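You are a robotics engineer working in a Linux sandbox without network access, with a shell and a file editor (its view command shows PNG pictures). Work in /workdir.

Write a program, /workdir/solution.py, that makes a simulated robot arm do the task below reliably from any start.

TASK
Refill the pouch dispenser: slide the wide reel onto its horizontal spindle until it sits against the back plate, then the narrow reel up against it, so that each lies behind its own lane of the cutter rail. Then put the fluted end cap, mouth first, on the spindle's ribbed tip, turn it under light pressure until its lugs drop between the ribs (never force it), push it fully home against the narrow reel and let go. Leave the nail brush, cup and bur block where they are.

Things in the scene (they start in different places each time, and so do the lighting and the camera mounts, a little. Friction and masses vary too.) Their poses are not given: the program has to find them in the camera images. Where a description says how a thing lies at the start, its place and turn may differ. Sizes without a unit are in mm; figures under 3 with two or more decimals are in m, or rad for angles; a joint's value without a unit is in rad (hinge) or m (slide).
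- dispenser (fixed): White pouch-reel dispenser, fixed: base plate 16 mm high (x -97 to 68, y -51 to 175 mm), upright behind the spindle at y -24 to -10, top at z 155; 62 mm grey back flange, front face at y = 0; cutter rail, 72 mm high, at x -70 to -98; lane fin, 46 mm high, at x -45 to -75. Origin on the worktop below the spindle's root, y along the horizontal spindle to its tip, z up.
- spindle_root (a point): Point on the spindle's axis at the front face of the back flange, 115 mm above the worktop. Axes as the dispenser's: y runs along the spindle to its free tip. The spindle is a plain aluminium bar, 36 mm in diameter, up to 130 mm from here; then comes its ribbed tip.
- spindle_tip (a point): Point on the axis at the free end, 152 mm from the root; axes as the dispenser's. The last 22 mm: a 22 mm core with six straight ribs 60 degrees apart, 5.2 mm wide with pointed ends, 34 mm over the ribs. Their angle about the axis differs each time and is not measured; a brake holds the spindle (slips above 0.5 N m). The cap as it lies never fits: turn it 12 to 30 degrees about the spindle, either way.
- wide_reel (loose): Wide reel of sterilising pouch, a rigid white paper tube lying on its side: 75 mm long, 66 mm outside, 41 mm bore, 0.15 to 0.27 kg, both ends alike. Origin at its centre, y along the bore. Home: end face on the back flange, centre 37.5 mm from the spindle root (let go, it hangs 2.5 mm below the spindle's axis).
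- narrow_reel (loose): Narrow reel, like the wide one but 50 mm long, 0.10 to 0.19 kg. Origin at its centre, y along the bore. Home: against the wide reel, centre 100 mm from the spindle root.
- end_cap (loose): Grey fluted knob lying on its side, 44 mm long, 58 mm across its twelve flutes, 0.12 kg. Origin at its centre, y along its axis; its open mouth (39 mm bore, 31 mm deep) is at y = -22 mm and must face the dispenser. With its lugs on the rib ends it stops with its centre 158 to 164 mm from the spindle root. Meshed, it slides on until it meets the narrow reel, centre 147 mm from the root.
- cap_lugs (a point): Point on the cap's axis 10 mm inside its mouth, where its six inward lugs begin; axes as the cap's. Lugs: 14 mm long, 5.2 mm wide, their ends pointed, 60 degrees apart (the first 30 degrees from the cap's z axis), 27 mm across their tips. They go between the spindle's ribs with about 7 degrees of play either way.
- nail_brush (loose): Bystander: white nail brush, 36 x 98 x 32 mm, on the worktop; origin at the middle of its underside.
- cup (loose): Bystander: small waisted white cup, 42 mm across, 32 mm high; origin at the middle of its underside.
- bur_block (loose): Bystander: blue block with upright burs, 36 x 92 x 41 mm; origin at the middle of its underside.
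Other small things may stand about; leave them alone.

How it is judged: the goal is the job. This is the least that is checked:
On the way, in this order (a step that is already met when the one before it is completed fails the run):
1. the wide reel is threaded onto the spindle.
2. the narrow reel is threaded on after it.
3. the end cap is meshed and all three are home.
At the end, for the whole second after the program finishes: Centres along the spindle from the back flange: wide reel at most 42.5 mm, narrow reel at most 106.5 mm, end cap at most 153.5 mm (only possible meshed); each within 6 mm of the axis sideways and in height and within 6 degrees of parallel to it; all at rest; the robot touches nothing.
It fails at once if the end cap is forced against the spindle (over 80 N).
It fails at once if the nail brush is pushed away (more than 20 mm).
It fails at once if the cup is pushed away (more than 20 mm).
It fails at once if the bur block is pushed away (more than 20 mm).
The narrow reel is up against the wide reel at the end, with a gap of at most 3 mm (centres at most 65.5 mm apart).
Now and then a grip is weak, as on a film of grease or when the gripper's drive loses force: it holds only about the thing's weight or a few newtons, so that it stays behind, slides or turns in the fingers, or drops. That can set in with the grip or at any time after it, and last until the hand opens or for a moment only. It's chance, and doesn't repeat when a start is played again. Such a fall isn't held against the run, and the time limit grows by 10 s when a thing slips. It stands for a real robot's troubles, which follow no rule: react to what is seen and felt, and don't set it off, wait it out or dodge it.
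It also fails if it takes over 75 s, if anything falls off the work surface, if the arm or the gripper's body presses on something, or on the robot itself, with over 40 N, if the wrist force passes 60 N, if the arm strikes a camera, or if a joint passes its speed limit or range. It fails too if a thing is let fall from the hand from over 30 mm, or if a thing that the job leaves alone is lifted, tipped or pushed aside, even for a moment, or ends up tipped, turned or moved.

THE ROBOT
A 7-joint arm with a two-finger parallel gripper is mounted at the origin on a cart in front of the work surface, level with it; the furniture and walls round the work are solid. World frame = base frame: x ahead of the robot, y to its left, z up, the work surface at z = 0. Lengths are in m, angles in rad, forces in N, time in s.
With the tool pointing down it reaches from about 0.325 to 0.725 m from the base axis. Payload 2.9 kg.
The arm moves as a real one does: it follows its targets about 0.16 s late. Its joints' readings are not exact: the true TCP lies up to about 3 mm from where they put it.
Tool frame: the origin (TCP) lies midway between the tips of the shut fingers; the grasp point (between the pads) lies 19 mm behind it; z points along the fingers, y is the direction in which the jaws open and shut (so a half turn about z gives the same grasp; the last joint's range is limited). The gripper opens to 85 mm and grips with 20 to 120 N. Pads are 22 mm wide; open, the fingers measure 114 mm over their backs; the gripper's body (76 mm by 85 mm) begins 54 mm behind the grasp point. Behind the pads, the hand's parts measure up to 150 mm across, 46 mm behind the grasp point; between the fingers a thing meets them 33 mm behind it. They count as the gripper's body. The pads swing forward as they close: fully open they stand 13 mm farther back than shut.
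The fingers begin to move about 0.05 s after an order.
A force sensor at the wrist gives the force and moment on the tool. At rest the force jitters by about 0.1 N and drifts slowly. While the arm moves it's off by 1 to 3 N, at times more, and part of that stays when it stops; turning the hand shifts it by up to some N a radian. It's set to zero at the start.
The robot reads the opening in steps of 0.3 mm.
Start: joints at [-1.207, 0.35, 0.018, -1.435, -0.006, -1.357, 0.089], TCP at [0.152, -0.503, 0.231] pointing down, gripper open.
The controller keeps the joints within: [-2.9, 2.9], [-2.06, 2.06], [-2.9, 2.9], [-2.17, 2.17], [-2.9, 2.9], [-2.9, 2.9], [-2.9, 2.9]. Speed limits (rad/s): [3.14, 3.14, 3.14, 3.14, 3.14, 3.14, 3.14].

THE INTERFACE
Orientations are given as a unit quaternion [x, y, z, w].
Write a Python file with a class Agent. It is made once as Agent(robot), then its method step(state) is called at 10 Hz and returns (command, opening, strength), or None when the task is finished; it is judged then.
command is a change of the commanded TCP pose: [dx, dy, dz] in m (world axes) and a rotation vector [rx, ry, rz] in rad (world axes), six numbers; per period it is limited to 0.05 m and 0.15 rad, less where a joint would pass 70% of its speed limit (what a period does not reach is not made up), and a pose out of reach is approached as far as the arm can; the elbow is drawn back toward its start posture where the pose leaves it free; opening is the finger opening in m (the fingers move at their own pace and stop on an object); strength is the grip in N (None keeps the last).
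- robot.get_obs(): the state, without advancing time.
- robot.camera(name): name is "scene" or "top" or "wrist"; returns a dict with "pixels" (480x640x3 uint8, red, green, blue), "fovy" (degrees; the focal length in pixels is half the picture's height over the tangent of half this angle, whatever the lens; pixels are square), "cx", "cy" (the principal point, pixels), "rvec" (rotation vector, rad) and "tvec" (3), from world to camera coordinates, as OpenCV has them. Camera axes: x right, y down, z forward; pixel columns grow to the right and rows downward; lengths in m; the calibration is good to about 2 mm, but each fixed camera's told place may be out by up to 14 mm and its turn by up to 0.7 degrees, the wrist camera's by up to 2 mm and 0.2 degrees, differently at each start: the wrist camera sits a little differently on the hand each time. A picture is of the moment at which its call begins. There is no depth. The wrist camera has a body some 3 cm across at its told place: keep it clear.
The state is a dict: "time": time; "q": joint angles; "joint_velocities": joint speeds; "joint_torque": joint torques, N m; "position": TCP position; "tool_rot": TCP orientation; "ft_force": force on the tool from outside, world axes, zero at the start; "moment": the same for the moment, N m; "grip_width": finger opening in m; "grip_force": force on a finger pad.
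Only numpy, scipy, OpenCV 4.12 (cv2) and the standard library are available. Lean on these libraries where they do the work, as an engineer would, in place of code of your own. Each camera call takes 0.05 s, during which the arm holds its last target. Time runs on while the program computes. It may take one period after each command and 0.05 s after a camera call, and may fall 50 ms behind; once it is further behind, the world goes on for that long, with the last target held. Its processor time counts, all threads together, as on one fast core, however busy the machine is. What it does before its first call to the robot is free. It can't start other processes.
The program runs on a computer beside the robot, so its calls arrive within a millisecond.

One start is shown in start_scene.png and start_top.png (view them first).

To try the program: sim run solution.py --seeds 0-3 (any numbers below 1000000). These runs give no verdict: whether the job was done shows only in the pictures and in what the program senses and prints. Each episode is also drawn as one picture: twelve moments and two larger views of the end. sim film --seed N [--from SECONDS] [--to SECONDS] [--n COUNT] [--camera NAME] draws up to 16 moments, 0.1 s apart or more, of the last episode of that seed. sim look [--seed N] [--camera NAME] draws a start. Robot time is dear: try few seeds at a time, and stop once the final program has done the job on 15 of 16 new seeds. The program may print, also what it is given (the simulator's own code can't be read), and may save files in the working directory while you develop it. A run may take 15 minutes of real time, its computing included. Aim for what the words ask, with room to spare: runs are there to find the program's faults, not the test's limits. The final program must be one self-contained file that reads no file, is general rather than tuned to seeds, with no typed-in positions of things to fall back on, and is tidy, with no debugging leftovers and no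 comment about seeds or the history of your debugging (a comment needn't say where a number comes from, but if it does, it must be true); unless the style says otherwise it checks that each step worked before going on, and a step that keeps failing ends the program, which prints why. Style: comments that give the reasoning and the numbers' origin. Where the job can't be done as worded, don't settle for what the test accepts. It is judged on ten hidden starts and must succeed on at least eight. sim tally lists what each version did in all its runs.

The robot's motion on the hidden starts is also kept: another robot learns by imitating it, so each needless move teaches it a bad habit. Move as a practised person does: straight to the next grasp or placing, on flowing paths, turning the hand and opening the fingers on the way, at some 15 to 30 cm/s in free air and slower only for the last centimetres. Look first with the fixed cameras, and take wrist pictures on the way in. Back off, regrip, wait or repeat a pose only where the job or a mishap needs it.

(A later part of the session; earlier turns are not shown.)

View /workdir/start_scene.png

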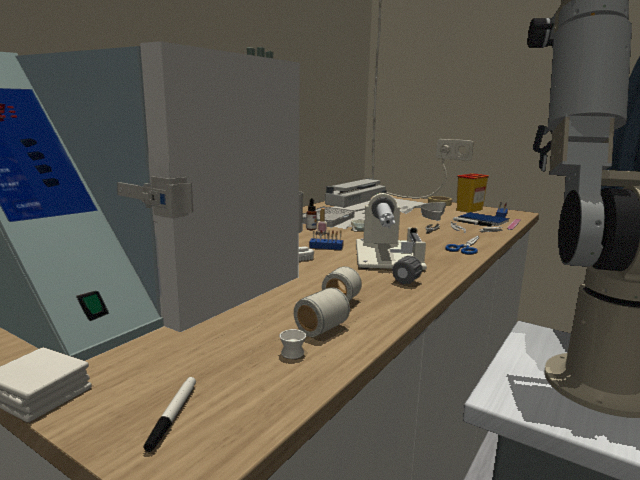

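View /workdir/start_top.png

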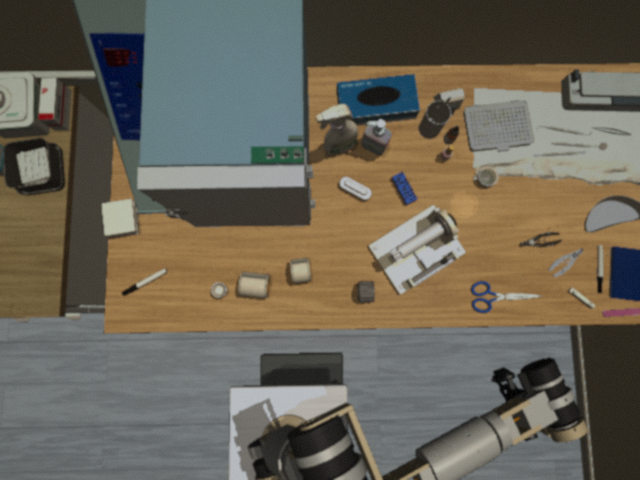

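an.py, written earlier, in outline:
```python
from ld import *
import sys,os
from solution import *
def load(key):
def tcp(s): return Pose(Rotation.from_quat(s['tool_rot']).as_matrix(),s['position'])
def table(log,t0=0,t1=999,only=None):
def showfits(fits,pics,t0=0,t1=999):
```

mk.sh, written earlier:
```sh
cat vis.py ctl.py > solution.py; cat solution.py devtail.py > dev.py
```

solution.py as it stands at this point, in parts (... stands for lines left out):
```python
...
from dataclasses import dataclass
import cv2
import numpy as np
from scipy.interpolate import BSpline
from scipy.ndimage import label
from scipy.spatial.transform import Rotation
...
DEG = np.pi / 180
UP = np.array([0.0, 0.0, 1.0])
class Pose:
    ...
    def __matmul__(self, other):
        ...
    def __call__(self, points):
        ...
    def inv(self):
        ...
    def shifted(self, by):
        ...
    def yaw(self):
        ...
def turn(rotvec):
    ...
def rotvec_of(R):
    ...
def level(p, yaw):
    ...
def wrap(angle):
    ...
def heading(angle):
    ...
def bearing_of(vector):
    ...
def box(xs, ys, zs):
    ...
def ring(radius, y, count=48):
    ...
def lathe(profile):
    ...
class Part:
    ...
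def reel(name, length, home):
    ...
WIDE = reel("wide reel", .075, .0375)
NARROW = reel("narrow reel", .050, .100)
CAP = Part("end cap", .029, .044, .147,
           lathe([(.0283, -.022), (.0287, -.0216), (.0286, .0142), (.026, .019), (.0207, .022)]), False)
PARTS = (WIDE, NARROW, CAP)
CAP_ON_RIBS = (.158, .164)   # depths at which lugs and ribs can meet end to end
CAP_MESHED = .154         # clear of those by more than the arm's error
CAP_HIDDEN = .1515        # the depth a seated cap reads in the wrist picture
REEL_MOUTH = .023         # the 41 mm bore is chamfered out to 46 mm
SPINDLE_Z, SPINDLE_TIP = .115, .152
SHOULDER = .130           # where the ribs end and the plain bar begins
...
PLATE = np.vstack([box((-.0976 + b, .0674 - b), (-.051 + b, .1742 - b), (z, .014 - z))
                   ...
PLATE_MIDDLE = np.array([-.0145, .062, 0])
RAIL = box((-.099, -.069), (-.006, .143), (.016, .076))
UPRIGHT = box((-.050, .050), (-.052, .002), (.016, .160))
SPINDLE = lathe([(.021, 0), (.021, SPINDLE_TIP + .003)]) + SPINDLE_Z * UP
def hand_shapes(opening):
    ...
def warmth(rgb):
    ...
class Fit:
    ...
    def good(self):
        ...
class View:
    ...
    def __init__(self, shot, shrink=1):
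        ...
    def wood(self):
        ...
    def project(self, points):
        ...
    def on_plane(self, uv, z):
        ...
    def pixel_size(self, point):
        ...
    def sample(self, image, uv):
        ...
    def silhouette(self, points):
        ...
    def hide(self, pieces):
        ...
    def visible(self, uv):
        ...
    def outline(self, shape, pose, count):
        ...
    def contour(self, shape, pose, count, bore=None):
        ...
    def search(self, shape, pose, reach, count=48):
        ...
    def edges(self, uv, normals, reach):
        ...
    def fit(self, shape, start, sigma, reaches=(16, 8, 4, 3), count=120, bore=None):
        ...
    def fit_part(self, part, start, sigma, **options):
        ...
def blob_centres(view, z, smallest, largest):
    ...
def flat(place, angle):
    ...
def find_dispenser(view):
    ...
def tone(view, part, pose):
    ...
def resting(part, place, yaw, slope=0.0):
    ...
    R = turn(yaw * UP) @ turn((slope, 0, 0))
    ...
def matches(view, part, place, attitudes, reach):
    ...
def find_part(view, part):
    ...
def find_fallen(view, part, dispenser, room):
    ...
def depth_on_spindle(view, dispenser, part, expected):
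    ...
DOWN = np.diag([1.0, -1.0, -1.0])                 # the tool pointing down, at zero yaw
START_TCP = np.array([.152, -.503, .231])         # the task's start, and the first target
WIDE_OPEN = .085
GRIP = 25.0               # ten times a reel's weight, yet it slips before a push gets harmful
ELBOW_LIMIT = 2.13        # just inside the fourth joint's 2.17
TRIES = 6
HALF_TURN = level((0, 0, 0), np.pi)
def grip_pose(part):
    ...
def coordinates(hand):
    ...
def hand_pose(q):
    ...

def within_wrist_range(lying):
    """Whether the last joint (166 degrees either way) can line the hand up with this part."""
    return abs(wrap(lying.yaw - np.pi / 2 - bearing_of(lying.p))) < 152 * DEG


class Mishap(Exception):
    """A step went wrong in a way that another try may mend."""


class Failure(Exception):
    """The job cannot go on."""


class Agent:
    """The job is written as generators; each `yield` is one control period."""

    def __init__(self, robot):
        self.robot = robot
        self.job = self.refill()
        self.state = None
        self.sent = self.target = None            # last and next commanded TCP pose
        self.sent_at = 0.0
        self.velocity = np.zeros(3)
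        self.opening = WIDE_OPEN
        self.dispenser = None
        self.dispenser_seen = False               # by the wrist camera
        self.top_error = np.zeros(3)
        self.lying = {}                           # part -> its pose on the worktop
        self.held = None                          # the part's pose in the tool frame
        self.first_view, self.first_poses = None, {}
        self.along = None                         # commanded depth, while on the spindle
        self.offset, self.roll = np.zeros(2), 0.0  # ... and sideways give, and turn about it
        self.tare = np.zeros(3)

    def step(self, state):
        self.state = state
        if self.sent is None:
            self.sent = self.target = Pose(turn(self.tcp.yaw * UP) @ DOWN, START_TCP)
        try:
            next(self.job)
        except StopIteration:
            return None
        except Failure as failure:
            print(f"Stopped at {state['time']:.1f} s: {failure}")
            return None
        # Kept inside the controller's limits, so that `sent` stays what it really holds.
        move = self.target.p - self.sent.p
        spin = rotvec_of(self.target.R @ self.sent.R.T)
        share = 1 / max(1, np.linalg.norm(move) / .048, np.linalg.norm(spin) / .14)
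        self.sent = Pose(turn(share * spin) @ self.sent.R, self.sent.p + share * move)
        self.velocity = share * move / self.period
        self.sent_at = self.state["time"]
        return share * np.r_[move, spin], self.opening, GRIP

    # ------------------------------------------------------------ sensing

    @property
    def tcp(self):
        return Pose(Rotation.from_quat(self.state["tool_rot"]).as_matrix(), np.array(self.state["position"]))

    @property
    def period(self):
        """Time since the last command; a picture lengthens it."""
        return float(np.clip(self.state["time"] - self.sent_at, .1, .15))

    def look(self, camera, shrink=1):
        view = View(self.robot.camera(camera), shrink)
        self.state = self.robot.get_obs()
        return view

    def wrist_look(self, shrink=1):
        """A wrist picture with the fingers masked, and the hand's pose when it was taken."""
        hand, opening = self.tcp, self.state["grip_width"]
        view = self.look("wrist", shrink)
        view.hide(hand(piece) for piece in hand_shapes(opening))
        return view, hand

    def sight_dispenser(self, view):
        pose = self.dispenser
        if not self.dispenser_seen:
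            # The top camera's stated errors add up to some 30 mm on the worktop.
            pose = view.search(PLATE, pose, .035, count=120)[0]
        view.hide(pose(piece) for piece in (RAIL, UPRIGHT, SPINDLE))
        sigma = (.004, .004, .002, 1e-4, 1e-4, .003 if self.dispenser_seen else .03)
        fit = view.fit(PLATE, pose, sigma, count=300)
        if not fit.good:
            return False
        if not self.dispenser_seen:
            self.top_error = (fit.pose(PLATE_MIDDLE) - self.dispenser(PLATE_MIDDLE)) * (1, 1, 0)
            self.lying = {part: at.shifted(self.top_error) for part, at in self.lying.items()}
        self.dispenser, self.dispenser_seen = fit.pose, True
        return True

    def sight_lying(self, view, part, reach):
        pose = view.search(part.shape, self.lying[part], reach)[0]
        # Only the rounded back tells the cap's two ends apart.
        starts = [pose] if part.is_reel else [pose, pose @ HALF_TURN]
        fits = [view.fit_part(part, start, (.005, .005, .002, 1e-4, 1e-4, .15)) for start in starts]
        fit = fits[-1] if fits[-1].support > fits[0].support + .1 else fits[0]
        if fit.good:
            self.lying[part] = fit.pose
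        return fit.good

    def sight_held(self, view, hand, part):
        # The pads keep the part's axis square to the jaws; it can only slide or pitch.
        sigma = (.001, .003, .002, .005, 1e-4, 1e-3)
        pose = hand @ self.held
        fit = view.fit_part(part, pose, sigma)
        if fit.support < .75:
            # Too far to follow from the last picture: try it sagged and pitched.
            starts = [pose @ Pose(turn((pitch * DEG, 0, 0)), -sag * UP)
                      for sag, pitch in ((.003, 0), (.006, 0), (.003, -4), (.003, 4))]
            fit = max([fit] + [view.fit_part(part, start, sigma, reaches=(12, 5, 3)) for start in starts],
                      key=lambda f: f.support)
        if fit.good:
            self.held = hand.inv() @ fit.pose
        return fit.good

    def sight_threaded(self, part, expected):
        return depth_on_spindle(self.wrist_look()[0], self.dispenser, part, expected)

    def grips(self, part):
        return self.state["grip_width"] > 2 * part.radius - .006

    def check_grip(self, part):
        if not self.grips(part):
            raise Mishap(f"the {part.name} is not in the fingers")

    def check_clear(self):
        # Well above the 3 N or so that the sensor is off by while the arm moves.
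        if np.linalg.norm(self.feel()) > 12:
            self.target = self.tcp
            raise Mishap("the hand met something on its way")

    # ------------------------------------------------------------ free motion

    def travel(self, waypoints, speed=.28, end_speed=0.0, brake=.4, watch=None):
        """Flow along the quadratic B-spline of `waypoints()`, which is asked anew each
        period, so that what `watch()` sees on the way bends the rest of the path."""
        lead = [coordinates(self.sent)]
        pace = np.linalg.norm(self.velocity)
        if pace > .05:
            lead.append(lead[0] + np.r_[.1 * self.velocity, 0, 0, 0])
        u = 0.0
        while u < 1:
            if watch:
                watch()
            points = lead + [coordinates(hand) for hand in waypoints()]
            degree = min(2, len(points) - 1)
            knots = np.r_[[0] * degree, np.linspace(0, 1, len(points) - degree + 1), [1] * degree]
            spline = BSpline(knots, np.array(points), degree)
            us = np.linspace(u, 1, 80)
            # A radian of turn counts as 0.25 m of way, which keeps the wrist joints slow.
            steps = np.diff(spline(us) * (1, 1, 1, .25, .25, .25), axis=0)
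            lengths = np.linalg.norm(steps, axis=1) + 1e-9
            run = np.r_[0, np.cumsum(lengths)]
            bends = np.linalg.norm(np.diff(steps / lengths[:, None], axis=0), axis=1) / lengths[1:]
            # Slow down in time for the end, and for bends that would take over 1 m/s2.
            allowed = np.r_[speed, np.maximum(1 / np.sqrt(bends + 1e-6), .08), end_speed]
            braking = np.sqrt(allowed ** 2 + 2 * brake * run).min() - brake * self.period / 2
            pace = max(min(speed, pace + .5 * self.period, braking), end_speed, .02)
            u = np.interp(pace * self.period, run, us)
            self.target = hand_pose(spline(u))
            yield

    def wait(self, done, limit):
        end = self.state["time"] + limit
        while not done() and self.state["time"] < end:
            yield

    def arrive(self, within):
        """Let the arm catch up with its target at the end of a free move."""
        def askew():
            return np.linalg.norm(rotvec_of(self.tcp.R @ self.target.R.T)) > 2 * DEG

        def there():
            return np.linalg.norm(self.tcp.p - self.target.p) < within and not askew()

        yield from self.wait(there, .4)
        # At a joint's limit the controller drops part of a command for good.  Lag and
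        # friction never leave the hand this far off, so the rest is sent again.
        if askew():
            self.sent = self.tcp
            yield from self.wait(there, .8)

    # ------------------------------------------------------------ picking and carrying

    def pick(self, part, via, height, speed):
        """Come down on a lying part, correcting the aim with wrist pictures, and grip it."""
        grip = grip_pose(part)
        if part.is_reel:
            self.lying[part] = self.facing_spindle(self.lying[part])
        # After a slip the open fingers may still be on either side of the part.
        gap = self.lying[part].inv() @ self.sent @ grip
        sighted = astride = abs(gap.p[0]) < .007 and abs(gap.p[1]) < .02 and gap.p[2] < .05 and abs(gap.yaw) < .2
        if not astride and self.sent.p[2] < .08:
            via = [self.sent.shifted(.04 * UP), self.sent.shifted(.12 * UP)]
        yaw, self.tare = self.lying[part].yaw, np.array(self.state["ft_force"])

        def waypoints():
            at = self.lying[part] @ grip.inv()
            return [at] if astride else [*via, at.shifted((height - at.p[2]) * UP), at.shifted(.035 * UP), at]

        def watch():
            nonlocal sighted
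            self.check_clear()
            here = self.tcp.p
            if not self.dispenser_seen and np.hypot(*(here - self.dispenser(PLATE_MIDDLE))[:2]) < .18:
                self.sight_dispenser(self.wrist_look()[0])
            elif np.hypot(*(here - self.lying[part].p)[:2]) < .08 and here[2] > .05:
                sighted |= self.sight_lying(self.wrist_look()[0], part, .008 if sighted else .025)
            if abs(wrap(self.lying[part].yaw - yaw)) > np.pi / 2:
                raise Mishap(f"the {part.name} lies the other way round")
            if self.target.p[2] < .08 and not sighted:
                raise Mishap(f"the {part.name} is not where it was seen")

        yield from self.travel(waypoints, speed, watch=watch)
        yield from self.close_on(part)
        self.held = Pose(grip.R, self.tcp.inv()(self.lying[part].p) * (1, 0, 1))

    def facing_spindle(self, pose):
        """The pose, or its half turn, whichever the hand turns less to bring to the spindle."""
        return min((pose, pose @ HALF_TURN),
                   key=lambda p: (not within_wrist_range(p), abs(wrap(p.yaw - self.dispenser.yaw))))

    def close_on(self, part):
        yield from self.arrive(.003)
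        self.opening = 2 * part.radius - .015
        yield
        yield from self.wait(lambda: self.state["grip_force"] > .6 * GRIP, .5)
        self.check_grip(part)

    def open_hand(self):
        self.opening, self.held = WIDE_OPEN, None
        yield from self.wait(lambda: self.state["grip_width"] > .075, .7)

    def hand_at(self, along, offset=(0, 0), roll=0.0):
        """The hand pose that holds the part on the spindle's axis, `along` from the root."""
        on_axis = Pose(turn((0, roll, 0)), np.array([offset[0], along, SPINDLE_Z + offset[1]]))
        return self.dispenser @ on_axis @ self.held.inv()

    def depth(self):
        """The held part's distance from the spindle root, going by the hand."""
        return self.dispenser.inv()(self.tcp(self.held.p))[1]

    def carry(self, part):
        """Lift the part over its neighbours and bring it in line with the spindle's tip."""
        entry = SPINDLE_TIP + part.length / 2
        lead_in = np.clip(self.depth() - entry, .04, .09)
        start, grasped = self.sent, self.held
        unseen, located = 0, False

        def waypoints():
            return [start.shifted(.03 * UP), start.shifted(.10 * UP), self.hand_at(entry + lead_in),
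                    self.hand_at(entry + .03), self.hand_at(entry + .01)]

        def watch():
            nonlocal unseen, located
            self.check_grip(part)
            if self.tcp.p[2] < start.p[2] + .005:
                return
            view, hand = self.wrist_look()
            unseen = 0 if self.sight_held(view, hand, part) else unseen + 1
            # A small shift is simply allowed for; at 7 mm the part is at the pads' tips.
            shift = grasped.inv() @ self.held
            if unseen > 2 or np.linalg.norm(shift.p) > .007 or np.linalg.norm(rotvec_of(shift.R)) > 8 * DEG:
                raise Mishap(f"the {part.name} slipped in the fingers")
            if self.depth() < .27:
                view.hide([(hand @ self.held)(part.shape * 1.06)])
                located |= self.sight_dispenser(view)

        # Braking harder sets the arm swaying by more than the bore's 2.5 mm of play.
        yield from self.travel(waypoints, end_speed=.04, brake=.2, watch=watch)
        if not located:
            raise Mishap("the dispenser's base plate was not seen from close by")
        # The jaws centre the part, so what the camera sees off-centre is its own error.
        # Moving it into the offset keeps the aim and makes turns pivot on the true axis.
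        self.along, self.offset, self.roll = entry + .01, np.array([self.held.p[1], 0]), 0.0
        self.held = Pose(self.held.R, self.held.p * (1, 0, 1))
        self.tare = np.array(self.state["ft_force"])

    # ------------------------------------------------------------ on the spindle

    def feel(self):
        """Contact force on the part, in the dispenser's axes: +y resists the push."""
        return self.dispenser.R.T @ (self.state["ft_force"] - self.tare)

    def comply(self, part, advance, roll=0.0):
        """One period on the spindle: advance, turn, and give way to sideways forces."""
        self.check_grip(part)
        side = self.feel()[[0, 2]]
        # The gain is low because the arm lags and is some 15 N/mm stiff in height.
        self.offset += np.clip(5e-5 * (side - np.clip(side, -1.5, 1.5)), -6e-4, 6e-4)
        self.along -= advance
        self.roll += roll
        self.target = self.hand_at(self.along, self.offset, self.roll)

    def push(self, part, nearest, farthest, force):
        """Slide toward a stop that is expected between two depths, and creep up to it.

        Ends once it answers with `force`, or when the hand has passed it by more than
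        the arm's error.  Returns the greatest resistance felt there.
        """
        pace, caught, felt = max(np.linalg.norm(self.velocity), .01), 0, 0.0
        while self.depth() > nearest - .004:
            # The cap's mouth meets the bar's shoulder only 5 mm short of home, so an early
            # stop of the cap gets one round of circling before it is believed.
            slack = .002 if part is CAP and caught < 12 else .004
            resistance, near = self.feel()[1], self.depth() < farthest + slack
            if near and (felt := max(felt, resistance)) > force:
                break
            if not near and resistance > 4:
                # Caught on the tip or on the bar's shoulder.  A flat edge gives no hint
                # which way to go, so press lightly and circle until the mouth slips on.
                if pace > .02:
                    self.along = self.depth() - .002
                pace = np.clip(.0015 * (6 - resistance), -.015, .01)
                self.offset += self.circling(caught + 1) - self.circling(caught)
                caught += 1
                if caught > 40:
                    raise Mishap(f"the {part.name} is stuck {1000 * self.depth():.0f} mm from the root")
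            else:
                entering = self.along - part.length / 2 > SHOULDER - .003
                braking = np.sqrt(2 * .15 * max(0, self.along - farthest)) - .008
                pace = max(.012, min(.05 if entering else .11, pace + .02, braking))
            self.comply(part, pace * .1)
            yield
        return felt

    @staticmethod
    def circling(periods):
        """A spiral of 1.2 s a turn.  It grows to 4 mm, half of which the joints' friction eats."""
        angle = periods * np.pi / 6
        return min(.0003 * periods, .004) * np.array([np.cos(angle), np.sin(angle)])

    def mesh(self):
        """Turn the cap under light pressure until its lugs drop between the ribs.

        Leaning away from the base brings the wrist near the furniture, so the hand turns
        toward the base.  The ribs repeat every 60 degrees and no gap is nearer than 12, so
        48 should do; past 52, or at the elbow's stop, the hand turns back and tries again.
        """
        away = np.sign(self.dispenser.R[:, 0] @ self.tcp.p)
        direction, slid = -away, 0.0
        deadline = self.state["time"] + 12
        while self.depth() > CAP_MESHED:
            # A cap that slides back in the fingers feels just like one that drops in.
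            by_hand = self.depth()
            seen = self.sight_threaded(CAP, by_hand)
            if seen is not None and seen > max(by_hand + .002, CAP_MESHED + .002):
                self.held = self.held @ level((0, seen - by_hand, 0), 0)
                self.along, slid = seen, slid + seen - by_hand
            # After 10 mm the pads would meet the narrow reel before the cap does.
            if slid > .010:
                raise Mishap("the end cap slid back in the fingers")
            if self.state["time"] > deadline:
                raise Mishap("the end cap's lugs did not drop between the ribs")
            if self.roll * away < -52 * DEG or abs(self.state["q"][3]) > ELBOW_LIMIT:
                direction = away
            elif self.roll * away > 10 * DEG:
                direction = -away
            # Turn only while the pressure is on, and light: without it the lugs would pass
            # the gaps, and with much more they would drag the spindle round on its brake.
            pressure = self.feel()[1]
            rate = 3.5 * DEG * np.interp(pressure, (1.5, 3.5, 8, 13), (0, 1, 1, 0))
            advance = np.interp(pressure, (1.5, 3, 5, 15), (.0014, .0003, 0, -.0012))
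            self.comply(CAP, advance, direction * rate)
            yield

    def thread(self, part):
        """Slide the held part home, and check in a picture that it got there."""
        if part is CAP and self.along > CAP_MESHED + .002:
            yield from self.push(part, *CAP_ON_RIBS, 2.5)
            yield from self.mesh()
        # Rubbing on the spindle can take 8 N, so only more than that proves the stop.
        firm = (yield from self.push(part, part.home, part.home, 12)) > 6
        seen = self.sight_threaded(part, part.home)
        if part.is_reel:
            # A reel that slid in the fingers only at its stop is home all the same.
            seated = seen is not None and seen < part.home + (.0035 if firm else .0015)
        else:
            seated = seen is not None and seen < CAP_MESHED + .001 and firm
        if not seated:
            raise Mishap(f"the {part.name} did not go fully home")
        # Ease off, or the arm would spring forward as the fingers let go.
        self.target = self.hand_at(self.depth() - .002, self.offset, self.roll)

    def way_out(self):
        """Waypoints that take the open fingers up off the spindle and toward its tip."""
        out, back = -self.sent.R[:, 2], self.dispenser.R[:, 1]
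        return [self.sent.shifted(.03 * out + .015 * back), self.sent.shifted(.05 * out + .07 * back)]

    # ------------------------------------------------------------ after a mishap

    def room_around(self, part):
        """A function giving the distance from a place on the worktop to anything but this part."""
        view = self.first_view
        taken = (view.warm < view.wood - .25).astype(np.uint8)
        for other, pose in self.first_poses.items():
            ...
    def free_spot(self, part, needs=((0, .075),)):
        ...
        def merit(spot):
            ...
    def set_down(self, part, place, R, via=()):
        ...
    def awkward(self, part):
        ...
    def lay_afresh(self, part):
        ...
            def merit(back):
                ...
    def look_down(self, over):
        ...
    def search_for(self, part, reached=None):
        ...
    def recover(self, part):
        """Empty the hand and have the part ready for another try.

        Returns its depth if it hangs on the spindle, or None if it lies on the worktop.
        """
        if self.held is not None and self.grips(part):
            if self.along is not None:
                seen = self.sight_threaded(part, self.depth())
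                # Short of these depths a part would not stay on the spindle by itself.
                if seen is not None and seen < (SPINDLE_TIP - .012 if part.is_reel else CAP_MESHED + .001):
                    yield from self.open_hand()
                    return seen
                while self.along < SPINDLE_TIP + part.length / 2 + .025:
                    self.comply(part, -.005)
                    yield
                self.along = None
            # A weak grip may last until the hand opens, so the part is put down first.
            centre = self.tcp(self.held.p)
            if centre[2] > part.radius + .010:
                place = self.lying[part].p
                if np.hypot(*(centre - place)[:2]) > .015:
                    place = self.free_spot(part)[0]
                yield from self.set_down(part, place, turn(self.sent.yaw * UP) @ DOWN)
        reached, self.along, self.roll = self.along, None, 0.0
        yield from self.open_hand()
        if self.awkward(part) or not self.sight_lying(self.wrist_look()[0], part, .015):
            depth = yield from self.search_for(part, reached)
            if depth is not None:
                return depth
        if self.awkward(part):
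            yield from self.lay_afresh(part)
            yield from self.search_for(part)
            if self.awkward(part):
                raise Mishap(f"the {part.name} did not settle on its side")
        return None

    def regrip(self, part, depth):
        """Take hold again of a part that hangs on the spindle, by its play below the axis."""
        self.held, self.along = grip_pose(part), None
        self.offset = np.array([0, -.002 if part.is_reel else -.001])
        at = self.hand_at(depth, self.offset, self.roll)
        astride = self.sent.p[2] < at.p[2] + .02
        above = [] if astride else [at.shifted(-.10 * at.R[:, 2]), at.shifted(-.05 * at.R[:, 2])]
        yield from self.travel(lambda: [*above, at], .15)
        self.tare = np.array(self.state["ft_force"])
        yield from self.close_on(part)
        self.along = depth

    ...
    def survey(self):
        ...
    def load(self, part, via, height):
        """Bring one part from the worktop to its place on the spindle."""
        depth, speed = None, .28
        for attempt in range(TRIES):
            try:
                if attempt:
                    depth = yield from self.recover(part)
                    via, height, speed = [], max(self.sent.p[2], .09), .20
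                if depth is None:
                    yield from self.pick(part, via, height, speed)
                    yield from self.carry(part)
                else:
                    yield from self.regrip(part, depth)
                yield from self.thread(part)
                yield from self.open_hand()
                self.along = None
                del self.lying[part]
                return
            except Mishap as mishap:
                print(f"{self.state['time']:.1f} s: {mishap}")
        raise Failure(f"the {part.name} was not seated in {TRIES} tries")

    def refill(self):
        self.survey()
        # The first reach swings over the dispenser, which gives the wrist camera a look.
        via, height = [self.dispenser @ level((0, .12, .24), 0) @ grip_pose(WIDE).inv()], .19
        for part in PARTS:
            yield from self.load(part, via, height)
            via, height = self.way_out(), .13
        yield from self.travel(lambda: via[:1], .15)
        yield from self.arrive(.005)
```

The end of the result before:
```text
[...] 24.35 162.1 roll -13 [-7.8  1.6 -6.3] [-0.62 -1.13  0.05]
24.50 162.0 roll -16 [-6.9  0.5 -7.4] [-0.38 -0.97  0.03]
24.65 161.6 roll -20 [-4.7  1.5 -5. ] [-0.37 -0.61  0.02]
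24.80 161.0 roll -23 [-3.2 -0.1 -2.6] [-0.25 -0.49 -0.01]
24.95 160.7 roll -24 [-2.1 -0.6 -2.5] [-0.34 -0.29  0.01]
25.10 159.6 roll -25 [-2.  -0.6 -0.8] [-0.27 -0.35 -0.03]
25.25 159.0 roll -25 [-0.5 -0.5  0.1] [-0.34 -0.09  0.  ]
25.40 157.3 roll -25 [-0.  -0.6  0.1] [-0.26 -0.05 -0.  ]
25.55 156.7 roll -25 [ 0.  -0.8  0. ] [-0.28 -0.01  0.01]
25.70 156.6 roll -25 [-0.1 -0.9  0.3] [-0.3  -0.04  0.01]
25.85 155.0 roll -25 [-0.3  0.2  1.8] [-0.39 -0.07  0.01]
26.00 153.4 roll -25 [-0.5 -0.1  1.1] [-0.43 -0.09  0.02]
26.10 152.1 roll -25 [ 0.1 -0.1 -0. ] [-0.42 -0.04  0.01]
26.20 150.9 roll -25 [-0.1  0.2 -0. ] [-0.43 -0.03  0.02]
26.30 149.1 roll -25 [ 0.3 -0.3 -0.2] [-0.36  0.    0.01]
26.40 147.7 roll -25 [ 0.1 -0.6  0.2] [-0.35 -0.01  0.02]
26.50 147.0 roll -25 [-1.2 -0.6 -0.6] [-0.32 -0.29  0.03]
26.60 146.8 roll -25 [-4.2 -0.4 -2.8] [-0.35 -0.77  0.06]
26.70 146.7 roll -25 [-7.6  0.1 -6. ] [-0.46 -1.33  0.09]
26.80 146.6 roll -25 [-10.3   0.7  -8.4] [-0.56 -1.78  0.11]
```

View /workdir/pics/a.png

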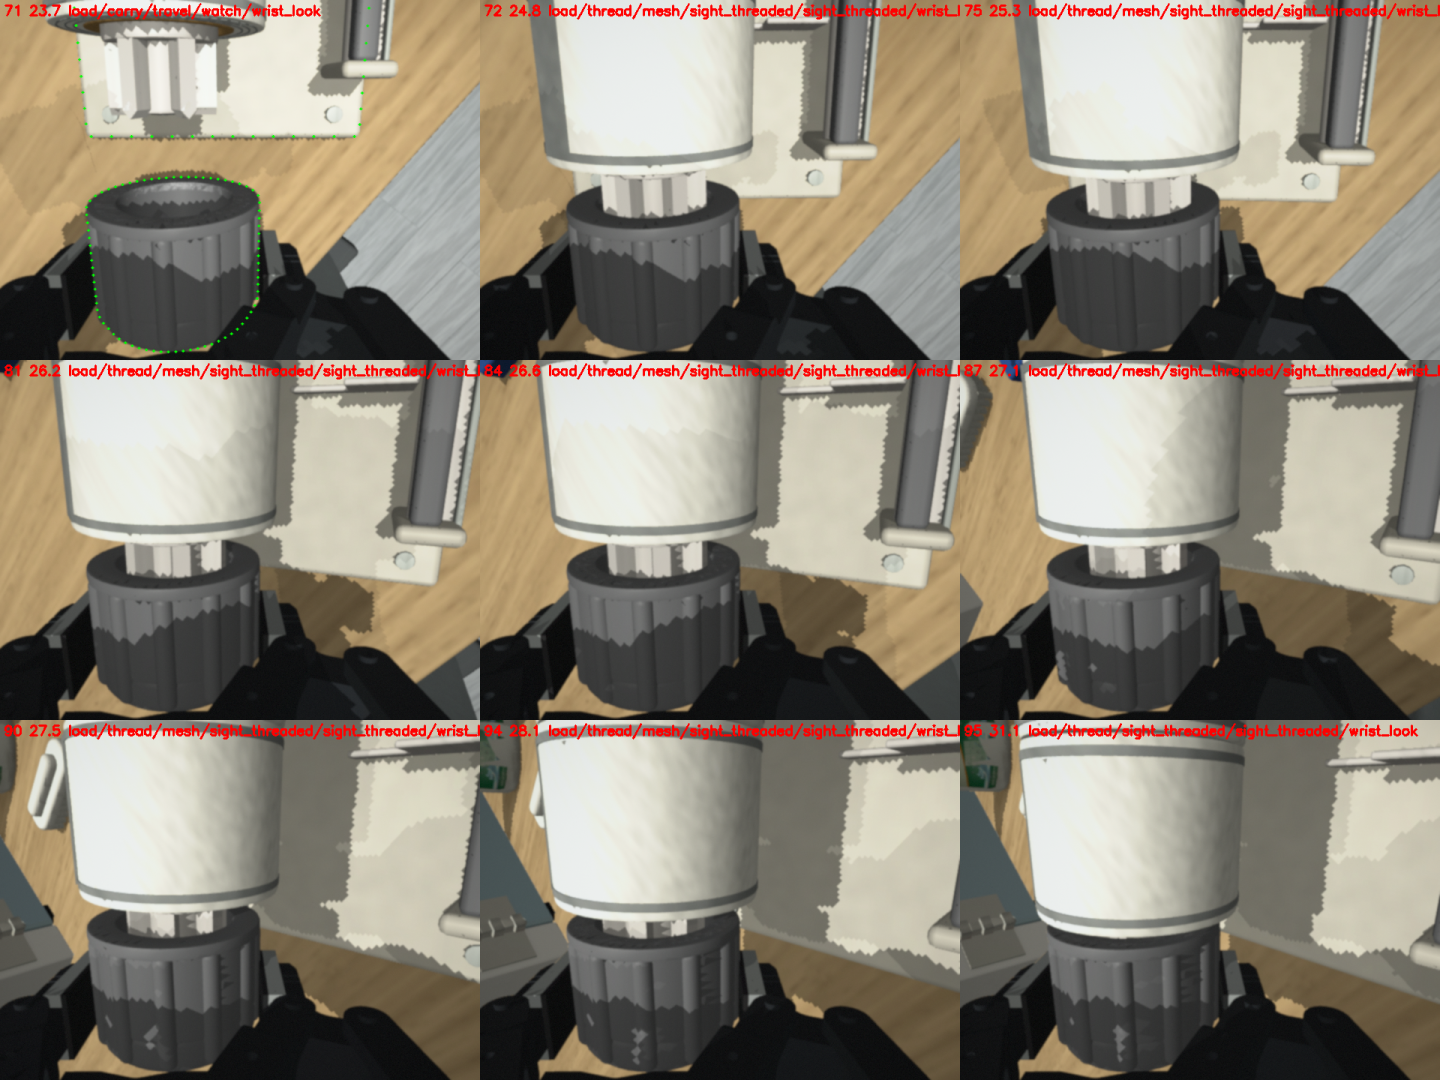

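```bash
cd /workdir && python -c "
from an import *
import glob
o=[]
for d in sorted(glob.glob('data/run_*'),key=os.path.getmtime)[-14:]:
  key=d.split('_')[1]
  log,fits,pics=load(key);p=pics[-3];v=View(p['shot']);D=Pose(*p['D']);H=tcp(p['state'])
  v.hide(H(x) for x in hand_shapes(.085))
  eye=D.inv()(v.eye)-SPINDLE_Z*UP;r=np.hypot(eye[0],eye[2])
  hid=.125+(.125-eye[1])*(.032-.021)/(r-.032)+.022
  print(key,(eye*1000).round(),'hidden %.1f'%(hid*1000),depth_on_spindle(v,D,CAP,.147),round(log[-1]['roll']/DEG))
  u=v.project(D([0,.128,.115])+.03*(v.eye-D([0,.128,.115]))/np.linalg.norm(v.eye-D([0,.128,.115]))).astype(int)
  im=cv2.copyMakeBorder(p['shot']['pixels'],200,200,200,200,0)[u[1]+100:u[1]+360,u[0]+50:u[0]+350].copy();cv2.putText(im,key,(5,20),0,.6,(255,0,0),2);o.append(im)
save('a',grid(o,5))
"
```

View /workdir/pics/a.png

```text
1784942 [-69.  93. 141.] hidden 149.8 0.1495 -18
1743537 [-82.  92. 133.] hidden 149.9 0.16825 -24
1803141 [-75.  93. 137.] hidden 149.9 0.149 -21
1763872 [-128.   93.   92.] hidden 149.8 None -46
1797856 [-77.  95. 136.] hidden 149.7 0.1495 -22
1786535 [-63.  92. 143.] hidden 149.9 0.1495 -16
1762618 [-67.  95. 137.] hidden 149.7 0.149 -18
1833822 [-22.  93. 153.] hidden 149.9 0.1495 0
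1771740 [-142.   97.   78.] hidden 149.4 None -53
1818628 [-70.  97. 139.] hidden 149.5 0.14925 -19
1857018 [-74.  98. 138.] hidden 149.4 None -21
1805916 [-68.  98. 145.] hidden 149.3 None -18
1773451 [-123.  101.   90.] hidden 149.2 0.15225 -45
1730955 [-83.  96. 128.] hidden 149.6 0.15 -25
```

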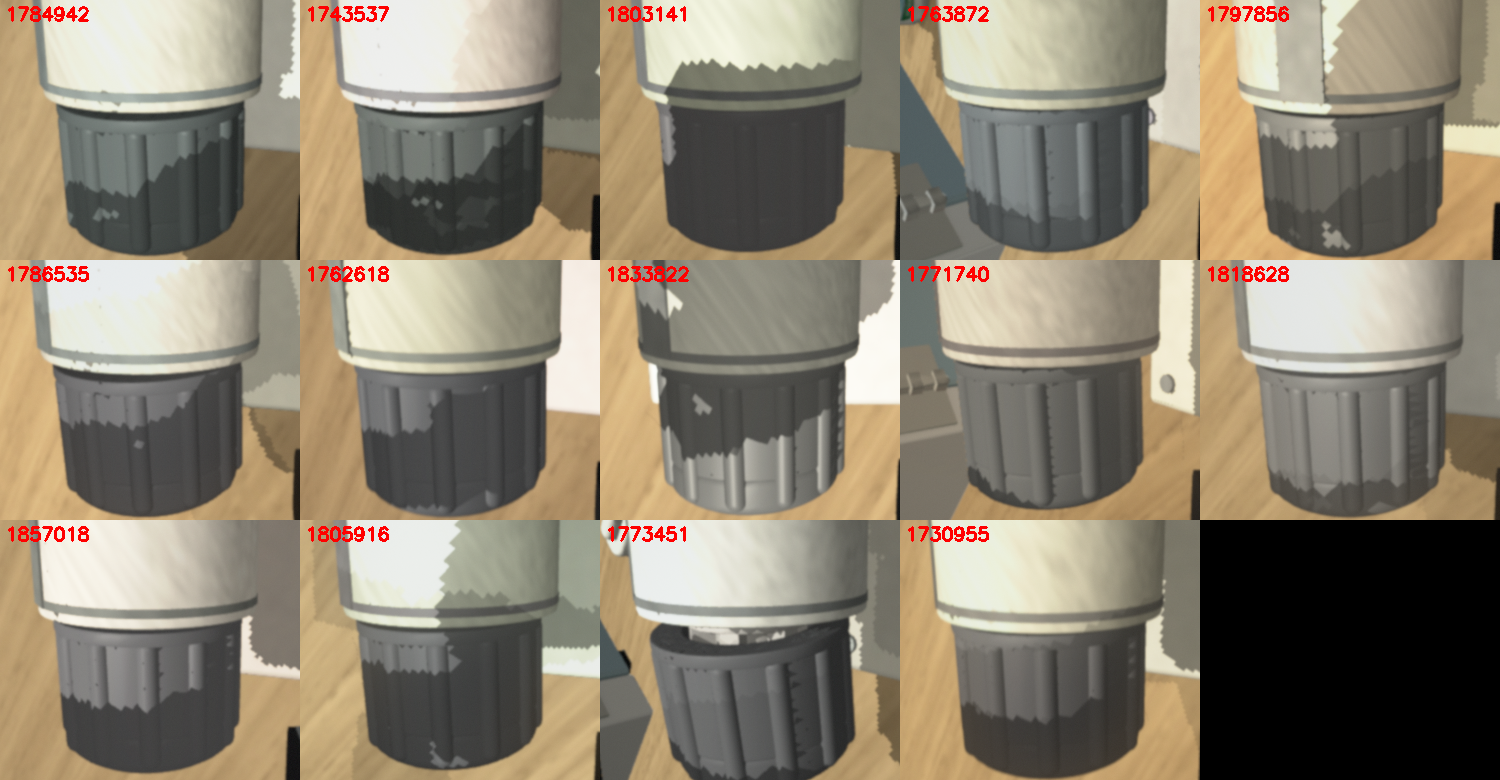

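```bash
cd /workdir && python - <<'E'
s=open('ctl.py').read()
def rep(a,b):
    global s
    assert s.count(a)==1,a
    s=s.replace(a,b)
a=s.index("        pace, caught, felt = max(");b=s.index("    def mesh(self):")
s=s[:a]+'''        pace, caught, felt = max(np.linalg.norm(self.velocity), .01), 0, 0.0
        meshed = part is CAP and farthest < CAP_MESHED
        rock = self.outward if self.roll * self.outward < -20 * DEG else -self.outward
        while self.depth() > nearest - .004:
            # The cap's mouth can catch on the bar's shoulder only 5 mm short of home, so
            # such an early stop is believed only after two rounds of rocking.
            slack = .004 if not meshed else .002 if caught < 32 else .006
            resistance, near, roll = self.feel()[1], self.depth() < farthest + slack, 0.0
            if near and (felt := max(felt, resistance)) > force:
                break
            if not near and resistance > 4:
                # Caught on the tip or on the shoulder.  A flat edge gives no hint which
                # way to go, so press lightly and work the part until its mouth slips on.
                if pace > .02:
                    self.along = self.depth() - .002
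                pace = np.clip(.0015 * (6 - resistance), -.015, .01)
                if meshed:
                    roll = rock * (self.rocking(caught + 1) - self.rocking(caught))
                else:
                    self.offset += self.circling(caught + 1) - self.circling(caught)
                caught += 1
                if caught > 40:
                    raise Mishap(f"the {part.name} is stuck {1000 * self.depth():.0f} mm from the root")
            else:
                entering = self.along - part.length / 2 > SHOULDER - .003
                braking = np.sqrt(2 * .15 * max(0, self.along - farthest)) - .008
                pace = max(.012, min(.05 if entering else .11, pace + .02, braking))
            self.comply(part, pace * .1, roll)
            yield
        return felt

    @staticmethod
    def circling(periods):
        """A spiral of 1.2 s a turn.  It grows to 4 mm, half of which the joints' friction eats."""
        angle = periods * np.pi / 6
        return min(.0003 * periods, .004) * np.array([np.cos(angle), np.sin(angle)])

    @staticmethod
    def rocking(periods):
        """A twist and back in 1.6 s, just over the lugs' 14 degrees of play: bearing on the
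        ribs centres the cap, and in between it is free to slide."""
        return 8 * DEG * (1 - np.cos(periods * np.pi / 8))

    @property
    def outward(self):
        """The sign of the turn about the spindle that leans the hand away from the base."""
        return np.sign(self.dispenser.R[:, 0] @ self.tcp.p)

'''+s[b:]
rep("        away = np.sign(self.dispenser.R[:, 0] @ self.tcp.p)\n","        away = self.outward\n")
rep('''    """A step went wrong in a way that another try may mend."""
''','''    """A step went wrong in a way that another try may mend."""

    def __init__(self, reason, depth=None):
        super().__init__(reason)
        self.depth = depth        # where the part hangs on the spindle, if already let go and seen
''')
rep('''    # ------------------------------------------------------------ after a mishap
''','''    def leave_cap(self):
        """Take the hand off the cap.  From there the camera sees 2 mm farther behind the
        narrow reel's rim, enough to show bare spindle if the cap stands off."""
        clear = self.way_out()[:1]
        yield from self.travel(lambda: clear, .15)
        yield from self.arrive(.005)
        seen = self.sight_threaded(CAP, CAP.home)
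        if seen is not None and CAP_HIDDEN - .0005 < seen < CAP_ON_RIBS[0]:
            raise Mishap("the end cap stands off the narrow reel", seen)

    # ------------------------------------------------------------ after a mishap
''')
rep("        astride = self.sent.p[2] < at.p[2] + .02\n","        astride = at.inv()(self.sent.p)[2] > -.04\n")
rep('''                    depth = yield from self.recover(part)
''','''                    depth = depth or (yield from self.recover(part))
''')
rep('''                self.along = None
                del self.lying[part]
                return
            except Mishap as mishap:
''','''                if part is CAP:
                    yield from self.leave_cap()
                self.along = None
                del self.lying[part]
                return
            except Mishap as mishap:
                depth = mishap.depth
''')
rep('''        yield from self.travel(lambda: via[:1], .15)
        yield from self.arrive(.005)
''' if s.endswith('\n') else '''        yield from self.travel(lambda: via[:1], .15)
        yield from self.arrive(.005)''','')
open('ctl.py','w').write(s)
t=open('devtail.py').read()
t=t.replace("        return r\n","        if sys._getframe(1).f_code.co_name=='leave_cap': print('  left',r)\n        return r\n",1)
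open('devtail.py','w').write(t)
E
sh mk.sh; tail -5 solution.py; (cat dev.py inj.txt; echo "PLANS={1773451:(2,'d',-1,4),1771740:(2,'d',-1,4),1730955:(2,'d',-.019,6),0:0}") > inj.py; sim run inj.py --seeds 1,100,101
```

```text
        # The first reach swings over the dispenser, which gives the wrist camera a look.
        via, height = [self.dispenser @ level((0, .12, .24), 0) @ grip_pose(WIDE).inv()], .19
        for part in PARTS:
            yield from self.load(part, via, height)
            via, height = self.way_out(), .13
seed 1: ran (32.2 s, 0.1 s of it while the program computed)
  peaks (forces smoothed over 0.04 s; joint_speed as a share of its limit): {'wrist_N': 19.16, 'joint_speed': 0.4}
  printed:
    plan (2, 'd', -1, 4)
      9.9 wide reel True 0.0377 0.0376 0
      18.4 narrow reel True 0.0998 0.0998 0
      29.9 end cap True 0.151 0.1452 -54
      left None
    end t=30.7
    key 1771740
seed 100: ran (36.54 s, 0.09 s of it while the program computed)
  peaks (forces smoothed over 0.04 s; joint_speed as a share of its limit): {'wrist_N': 17.9, 'joint_speed': 0.38}
  printed:
    plan (2, 'd', -0.019, 6)
      9.1 wide reel True 0.0382 0.0384 0
      18.3 narrow reel True 0.0998 0.1004 0
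    inject at 25.9 -0.02 0.086
      27.1 end cap True 0.1515 0.1437 -25
      left 0.15575
    28.0 s: the end cap stands off the narrow reel
      34.2 end cap True 0.1507 0.151 -25
      left 0.14925
    end t=35.0
    key 1730955
seed 101: ran (30.6 s, 0.1 s of it while the program computed)
  peaks (forces smoothed over 0.04 s; joint_speed as a share of its limit): {'wrist_N': 18.26, 'joint_speed': 0.41}
  printed:
    plan (2, 'd', -1, 4)
      8.8 wide reel True 0.0377 0.0374 0
      17.3 narrow reel True 0.1 0.0998 0
      28.3 end cap True 0.1507 0.146 -34
      left 0.149
    end t=29.1
    key 1773451
seed 1 drawn, picture: /workdir/pics/film_58_1.png
seed 100 drawn, picture: /workdir/pics/film_58_100.png
seed 101 drawn, picture: /workdir/pics/film_58_101.png
3 run
```

```bash
cd /workdir && python -c "
from an import *
log,fits,pics=load(1730955)
table(log,28,35);print()
log,fits,pics=load(1771740)
table(log,28.4,30)
"|cut -c1-115 | awk 'NR%2==0 || NR>66'
```

View /workdir/pics/film_58_100.png

```text
28.19 load/regrip/travel     p  -11.3  156.5  138.0 cmd    0.0 off  0.0 -1.0 roll -24.5 F   0.0  -0.6   1.7 w 84.9 
28.39 load/regrip/travel     p   -5.9  155.4  122.0 cmd    0.0 off  0.0 -1.0 roll -24.5 F   0.3  -0.4   0.7 w 84.9 
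28.59 load/regrip/close_on   p   -1.4  156.0  115.6 cmd    0.0 off  0.0 -1.0 roll -24.5 F   0.2   0.1   0.3 w 84.9 
28.79 d/regrip/close_on/wait p   -0.3  156.3  114.5 cmd    0.0 off  0.0 -1.0 roll -24.5 F  -0.1   0.3   0.2 w 65.9 
28.99 load/thread/push       p   -0.4  156.3  114.4 cmd  149.4 off -0.0 -0.6 roll -24.5 F  -1.6   2.3   6.2 w 58.2 
29.19 load/thread/push       p   -0.3  155.9  113.9 cmd  154.6 off -0.3  0.5 roll -22.2 F  -4.2   8.3  13.2 w 58.2 
29.39 load/thread/push       p   -0.4  156.1  114.1 cmd  152.5 off -0.4  1.5 roll -19.6 F  -1.6   2.6   8.2 w 58.2 
29.59 load/thread/push       p   -0.5  156.2  114.9 cmd  153.9 off -0.5  1.8 roll -16.5 F  -3.6   4.5   5.4 w 58.2 
29.79 load/thread/push       p   -0.6  156.2  115.3 cmd  153.9 off -0.7  2.4 roll -10.8 F  -3.4   4.0   6.9 w 58.2 
29.99 load/thread/push       p   -0.7  156.4  115.7 cmd  148.7 off -0.9  2.8 roll -10.8 F  -3.9   2.8   4.7 w 58.2 
30.19 load/thread/push       p   -0.7  156.4  115.6 cmd  154.8 off -1.2  3.2 roll  -8.5 F  -3.6   8.7   6.6 w 58.2 
30.39 load/thread/push       p   -0.8  156.6  116.2 cmd  149.7 off -1.2  3.2 roll  -8.5 F  -1.4   1.1  -1.9 w 58.2 
30.59 load/thread/push       p   -0.7  156.5  116.2 cmd  154.9 off -1.5  3.2 roll  -9.1 F  -5.2   8.9   0.5 w 58.2 
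30.79 load/thread/push       p   -0.7  156.5  116.1 cmd  155.8 off -1.9  3.3 roll -13.4 F  -6.2   7.4   3.9 w 58.2 
30.99 load/thread/push       p   -0.6  156.5  115.7 cmd  153.3 off -2.1  3.3 roll -16.5 F  -3.0   2.6   0.2 w 58.2 
31.19 load/thread/push       p   -1.2  155.5  115.6 cmd  153.3 off -2.1  3.3 roll -19.6 F  -1.3   5.0  -0.3 w 58.2 
31.39 load/thread/push       p   -0.7  155.2  115.9 cmd  153.1 off -2.2  3.3 roll -22.2 F  -1.5   5.3  -1.7 w 58.2 
31.59 load/thread/push       p   -0.9  155.2  116.1 cmd  152.6 off -2.3  3.2 roll -24.5 F  -2.2   4.2  -2.2 w 58.2 
31.79 load/thread/push       p   -1.6  155.0  116.2 cmd  152.9 off -2.3  3.1 roll -23.9 F  -1.7   5.4  -2.8 w 58.2 
31.99 load/thread/push       p   -1.6  155.0  116.3 cmd  152.8 off -2.3  3.0 roll -19.6 F  -1.3   4.3  -2.7 w 58.2 
32.19 load/thread/push       p   -0.9  155.3  116.7 cmd  148.1 off -2.3  2.6 roll -19.6 F   0.4   0.4  -8.1 w 57.9 
32.39 load/thread/push       p   -0.9  152.9  118.8 cmd  147.2 off -2.3  2.4 roll -16.5 F  -1.9   8.3  -0.9 w 57.9 
32.59 load/thread/push       p   -0.1  152.9  118.5 cmd  149.1 off -2.3  2.5 roll -10.8 F  -0.5  12.0   2.4 w 57.9 
32.79 load/thread/push       p   -0.3  153.0  118.2 cmd  150.1 off -2.3  2.5 roll  -8.5 F  -1.8   9.0  -0.6 w 57.9 
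32.99 load/thread/push       p   -0.8  153.2  118.3 cmd  150.4 off -2.5  2.5 roll -10.8 F  -3.0   6.7  -1.6 w 57.9 
33.19 load/thread/push       p   -1.0  153.0  118.1 cmd  151.4 off -2.5  2.7 roll -16.5 F  -2.1  10.8   4.9 w 57.9 
33.39 load/thread/push       p   -1.1  152.9  117.2 cmd  152.2 off -2.6  2.8 roll -22.2 F  -1.0   7.6   1.1 w 57.9 
33.59 load/thread/push       p   -2.4  152.7  116.8 cmd  152.3 off -2.6  2.8 roll -24.5 F  -0.6   6.0  -0.9 w 57.9 
33.79 load/thread/push       p   -2.2  152.7  117.3 cmd  147.9 off -2.6  2.8 roll -24.5 F  -0.6   6.9   0.6 w 57.9 
33.99 load/thread/push       p   -2.4  151.9  117.8 cmd  145.5 off -2.6  2.8 roll -24.5 F  -1.2   9.3   0.6 w 57.9 
34.24 load/open_hand/wait    p    5.3  153.1  101.0 cmd  144.3 off -2.6  2.8 roll -24.5 F  -3.2  14.2   4.3 w 57.9 
34.44 load/leave_cap/travel  p    2.3  146.4  102.2 cmd  144.3 off -2.6  2.8 roll -24.5 F   1.1  -0.6  -1.1 w 77.5 
34.64 load/leave_cap/travel  p    0.2  148.3  103.3 cmd  144.3 off -2.6  2.8 roll -24.5 F  -0.4  -0.0  -0.2 w 84.9 
34.74 load/leave_cap/travel  p    0.2  154.0  109.3 cmd  144.3 off -2.6  2.8 roll -24.5 F  -0.4   0.4  -0.1 w 84.9 
34.84 load/leave_cap/travel  p   -1.2  159.5  117.0 cmd  144.3 off -2.6  2.8 roll -24.5 F  -0.5  -0.3   0.1 w 84.9 
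34.94 load/leave_cap/travel  p   -2.5  163.8  123.0 cmd  144.3 off -2.6  2.8 roll -24.5 F  -0.4   0.3   0.7 w 84.9 

28.45 load/thread/mesh       p   -2.4  158.0  117.4 cmd  154.6 off -1.7  3.1 roll -47.1 F  -3.6   6.1  -0.3 w 57.6 
28.60 load/thread/mesh       p   -2.3  157.4  117.5 cmd  154.5 off -1.8  3.1 roll -50.6 F  -2.3   4.6  -0.2 w 57.6 
28.75 load/thread/mesh       p   -1.9  156.5  117.7 cmd  154.4 off -1.8  3.1 roll -54.1 F  -1.8   4.0   0.0 w 57.6 
28.85 load/thread/push       p   -2.0  153.3  117.8 cmd  151.4 off -1.8  3.1 roll -54.1 F  -1.8  -0.9  -2.1 w 57.6 
28.95 load/thread/push       p   -2.2  153.8  117.9 cmd  148.5 off -1.8  3.1 roll -54.1 F  -0.6   1.1  -0.6 w 57.6 
29.05 load/thread/push       p   -2.2  152.5  117.9 cmd  147.2 off -1.8  3.1 roll -54.1 F  -0.3   0.9  -1.1 w 57.6 
29.15 load/thread/push       p   -2.2  150.5  118.0 cmd  146.0 off -1.8  3.1 roll -54.1 F  -0.9   1.5  -1.6 w 57.6 
29.25 load/thread/push       p   -2.2  149.3  117.9 cmd  144.8 off -1.8  3.0 roll -54.1 F  -2.0   2.3  -2.7 w 57.6 
29.35 load/thread/push       p   -2.4  147.5  117.9 cmd  143.6 off -1.9  3.0 roll -54.1 F  -2.9   3.1  -3.1 w 57.6 
29.45 load/thread/push       p   -2.3  146.3  117.9 cmd  142.4 off -2.0  2.8 roll -54.1 F  -3.7   4.1  -4.1 w 57.6 
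29.55 load/thread/push       p   -2.3  145.4  118.0 cmd  141.2 off -2.2  2.7 roll -54.1 F  -4.2   5.8  -3.9 w 57.6 
29.65 load/thread/push       p   -2.3  145.4  117.9 cmd  140.0 off -2.3  2.6 roll -54.1 F  -5.0   7.7  -3.2 w 57.6 
29.75 load/thread/push       p   -2.3  145.3  117.9 cmd  138.8 off -2.5  2.6 roll -54.1 F  -5.3   9.2  -2.8 w 57.6 
29.90 load/open_hand/wait    p   12.4  149.1  107.3 cmd  138.8 off -2.5  2.6 roll -54.1 F  -6.3  14.4  -0.3 w 57.6 
30.00 load/open_hand/wait    p   13.0  145.2  107.9 cmd  138.8 off -2.5  2.6 roll -54.1 F  -0.9  -1.6  -0.6 w 63.3
```

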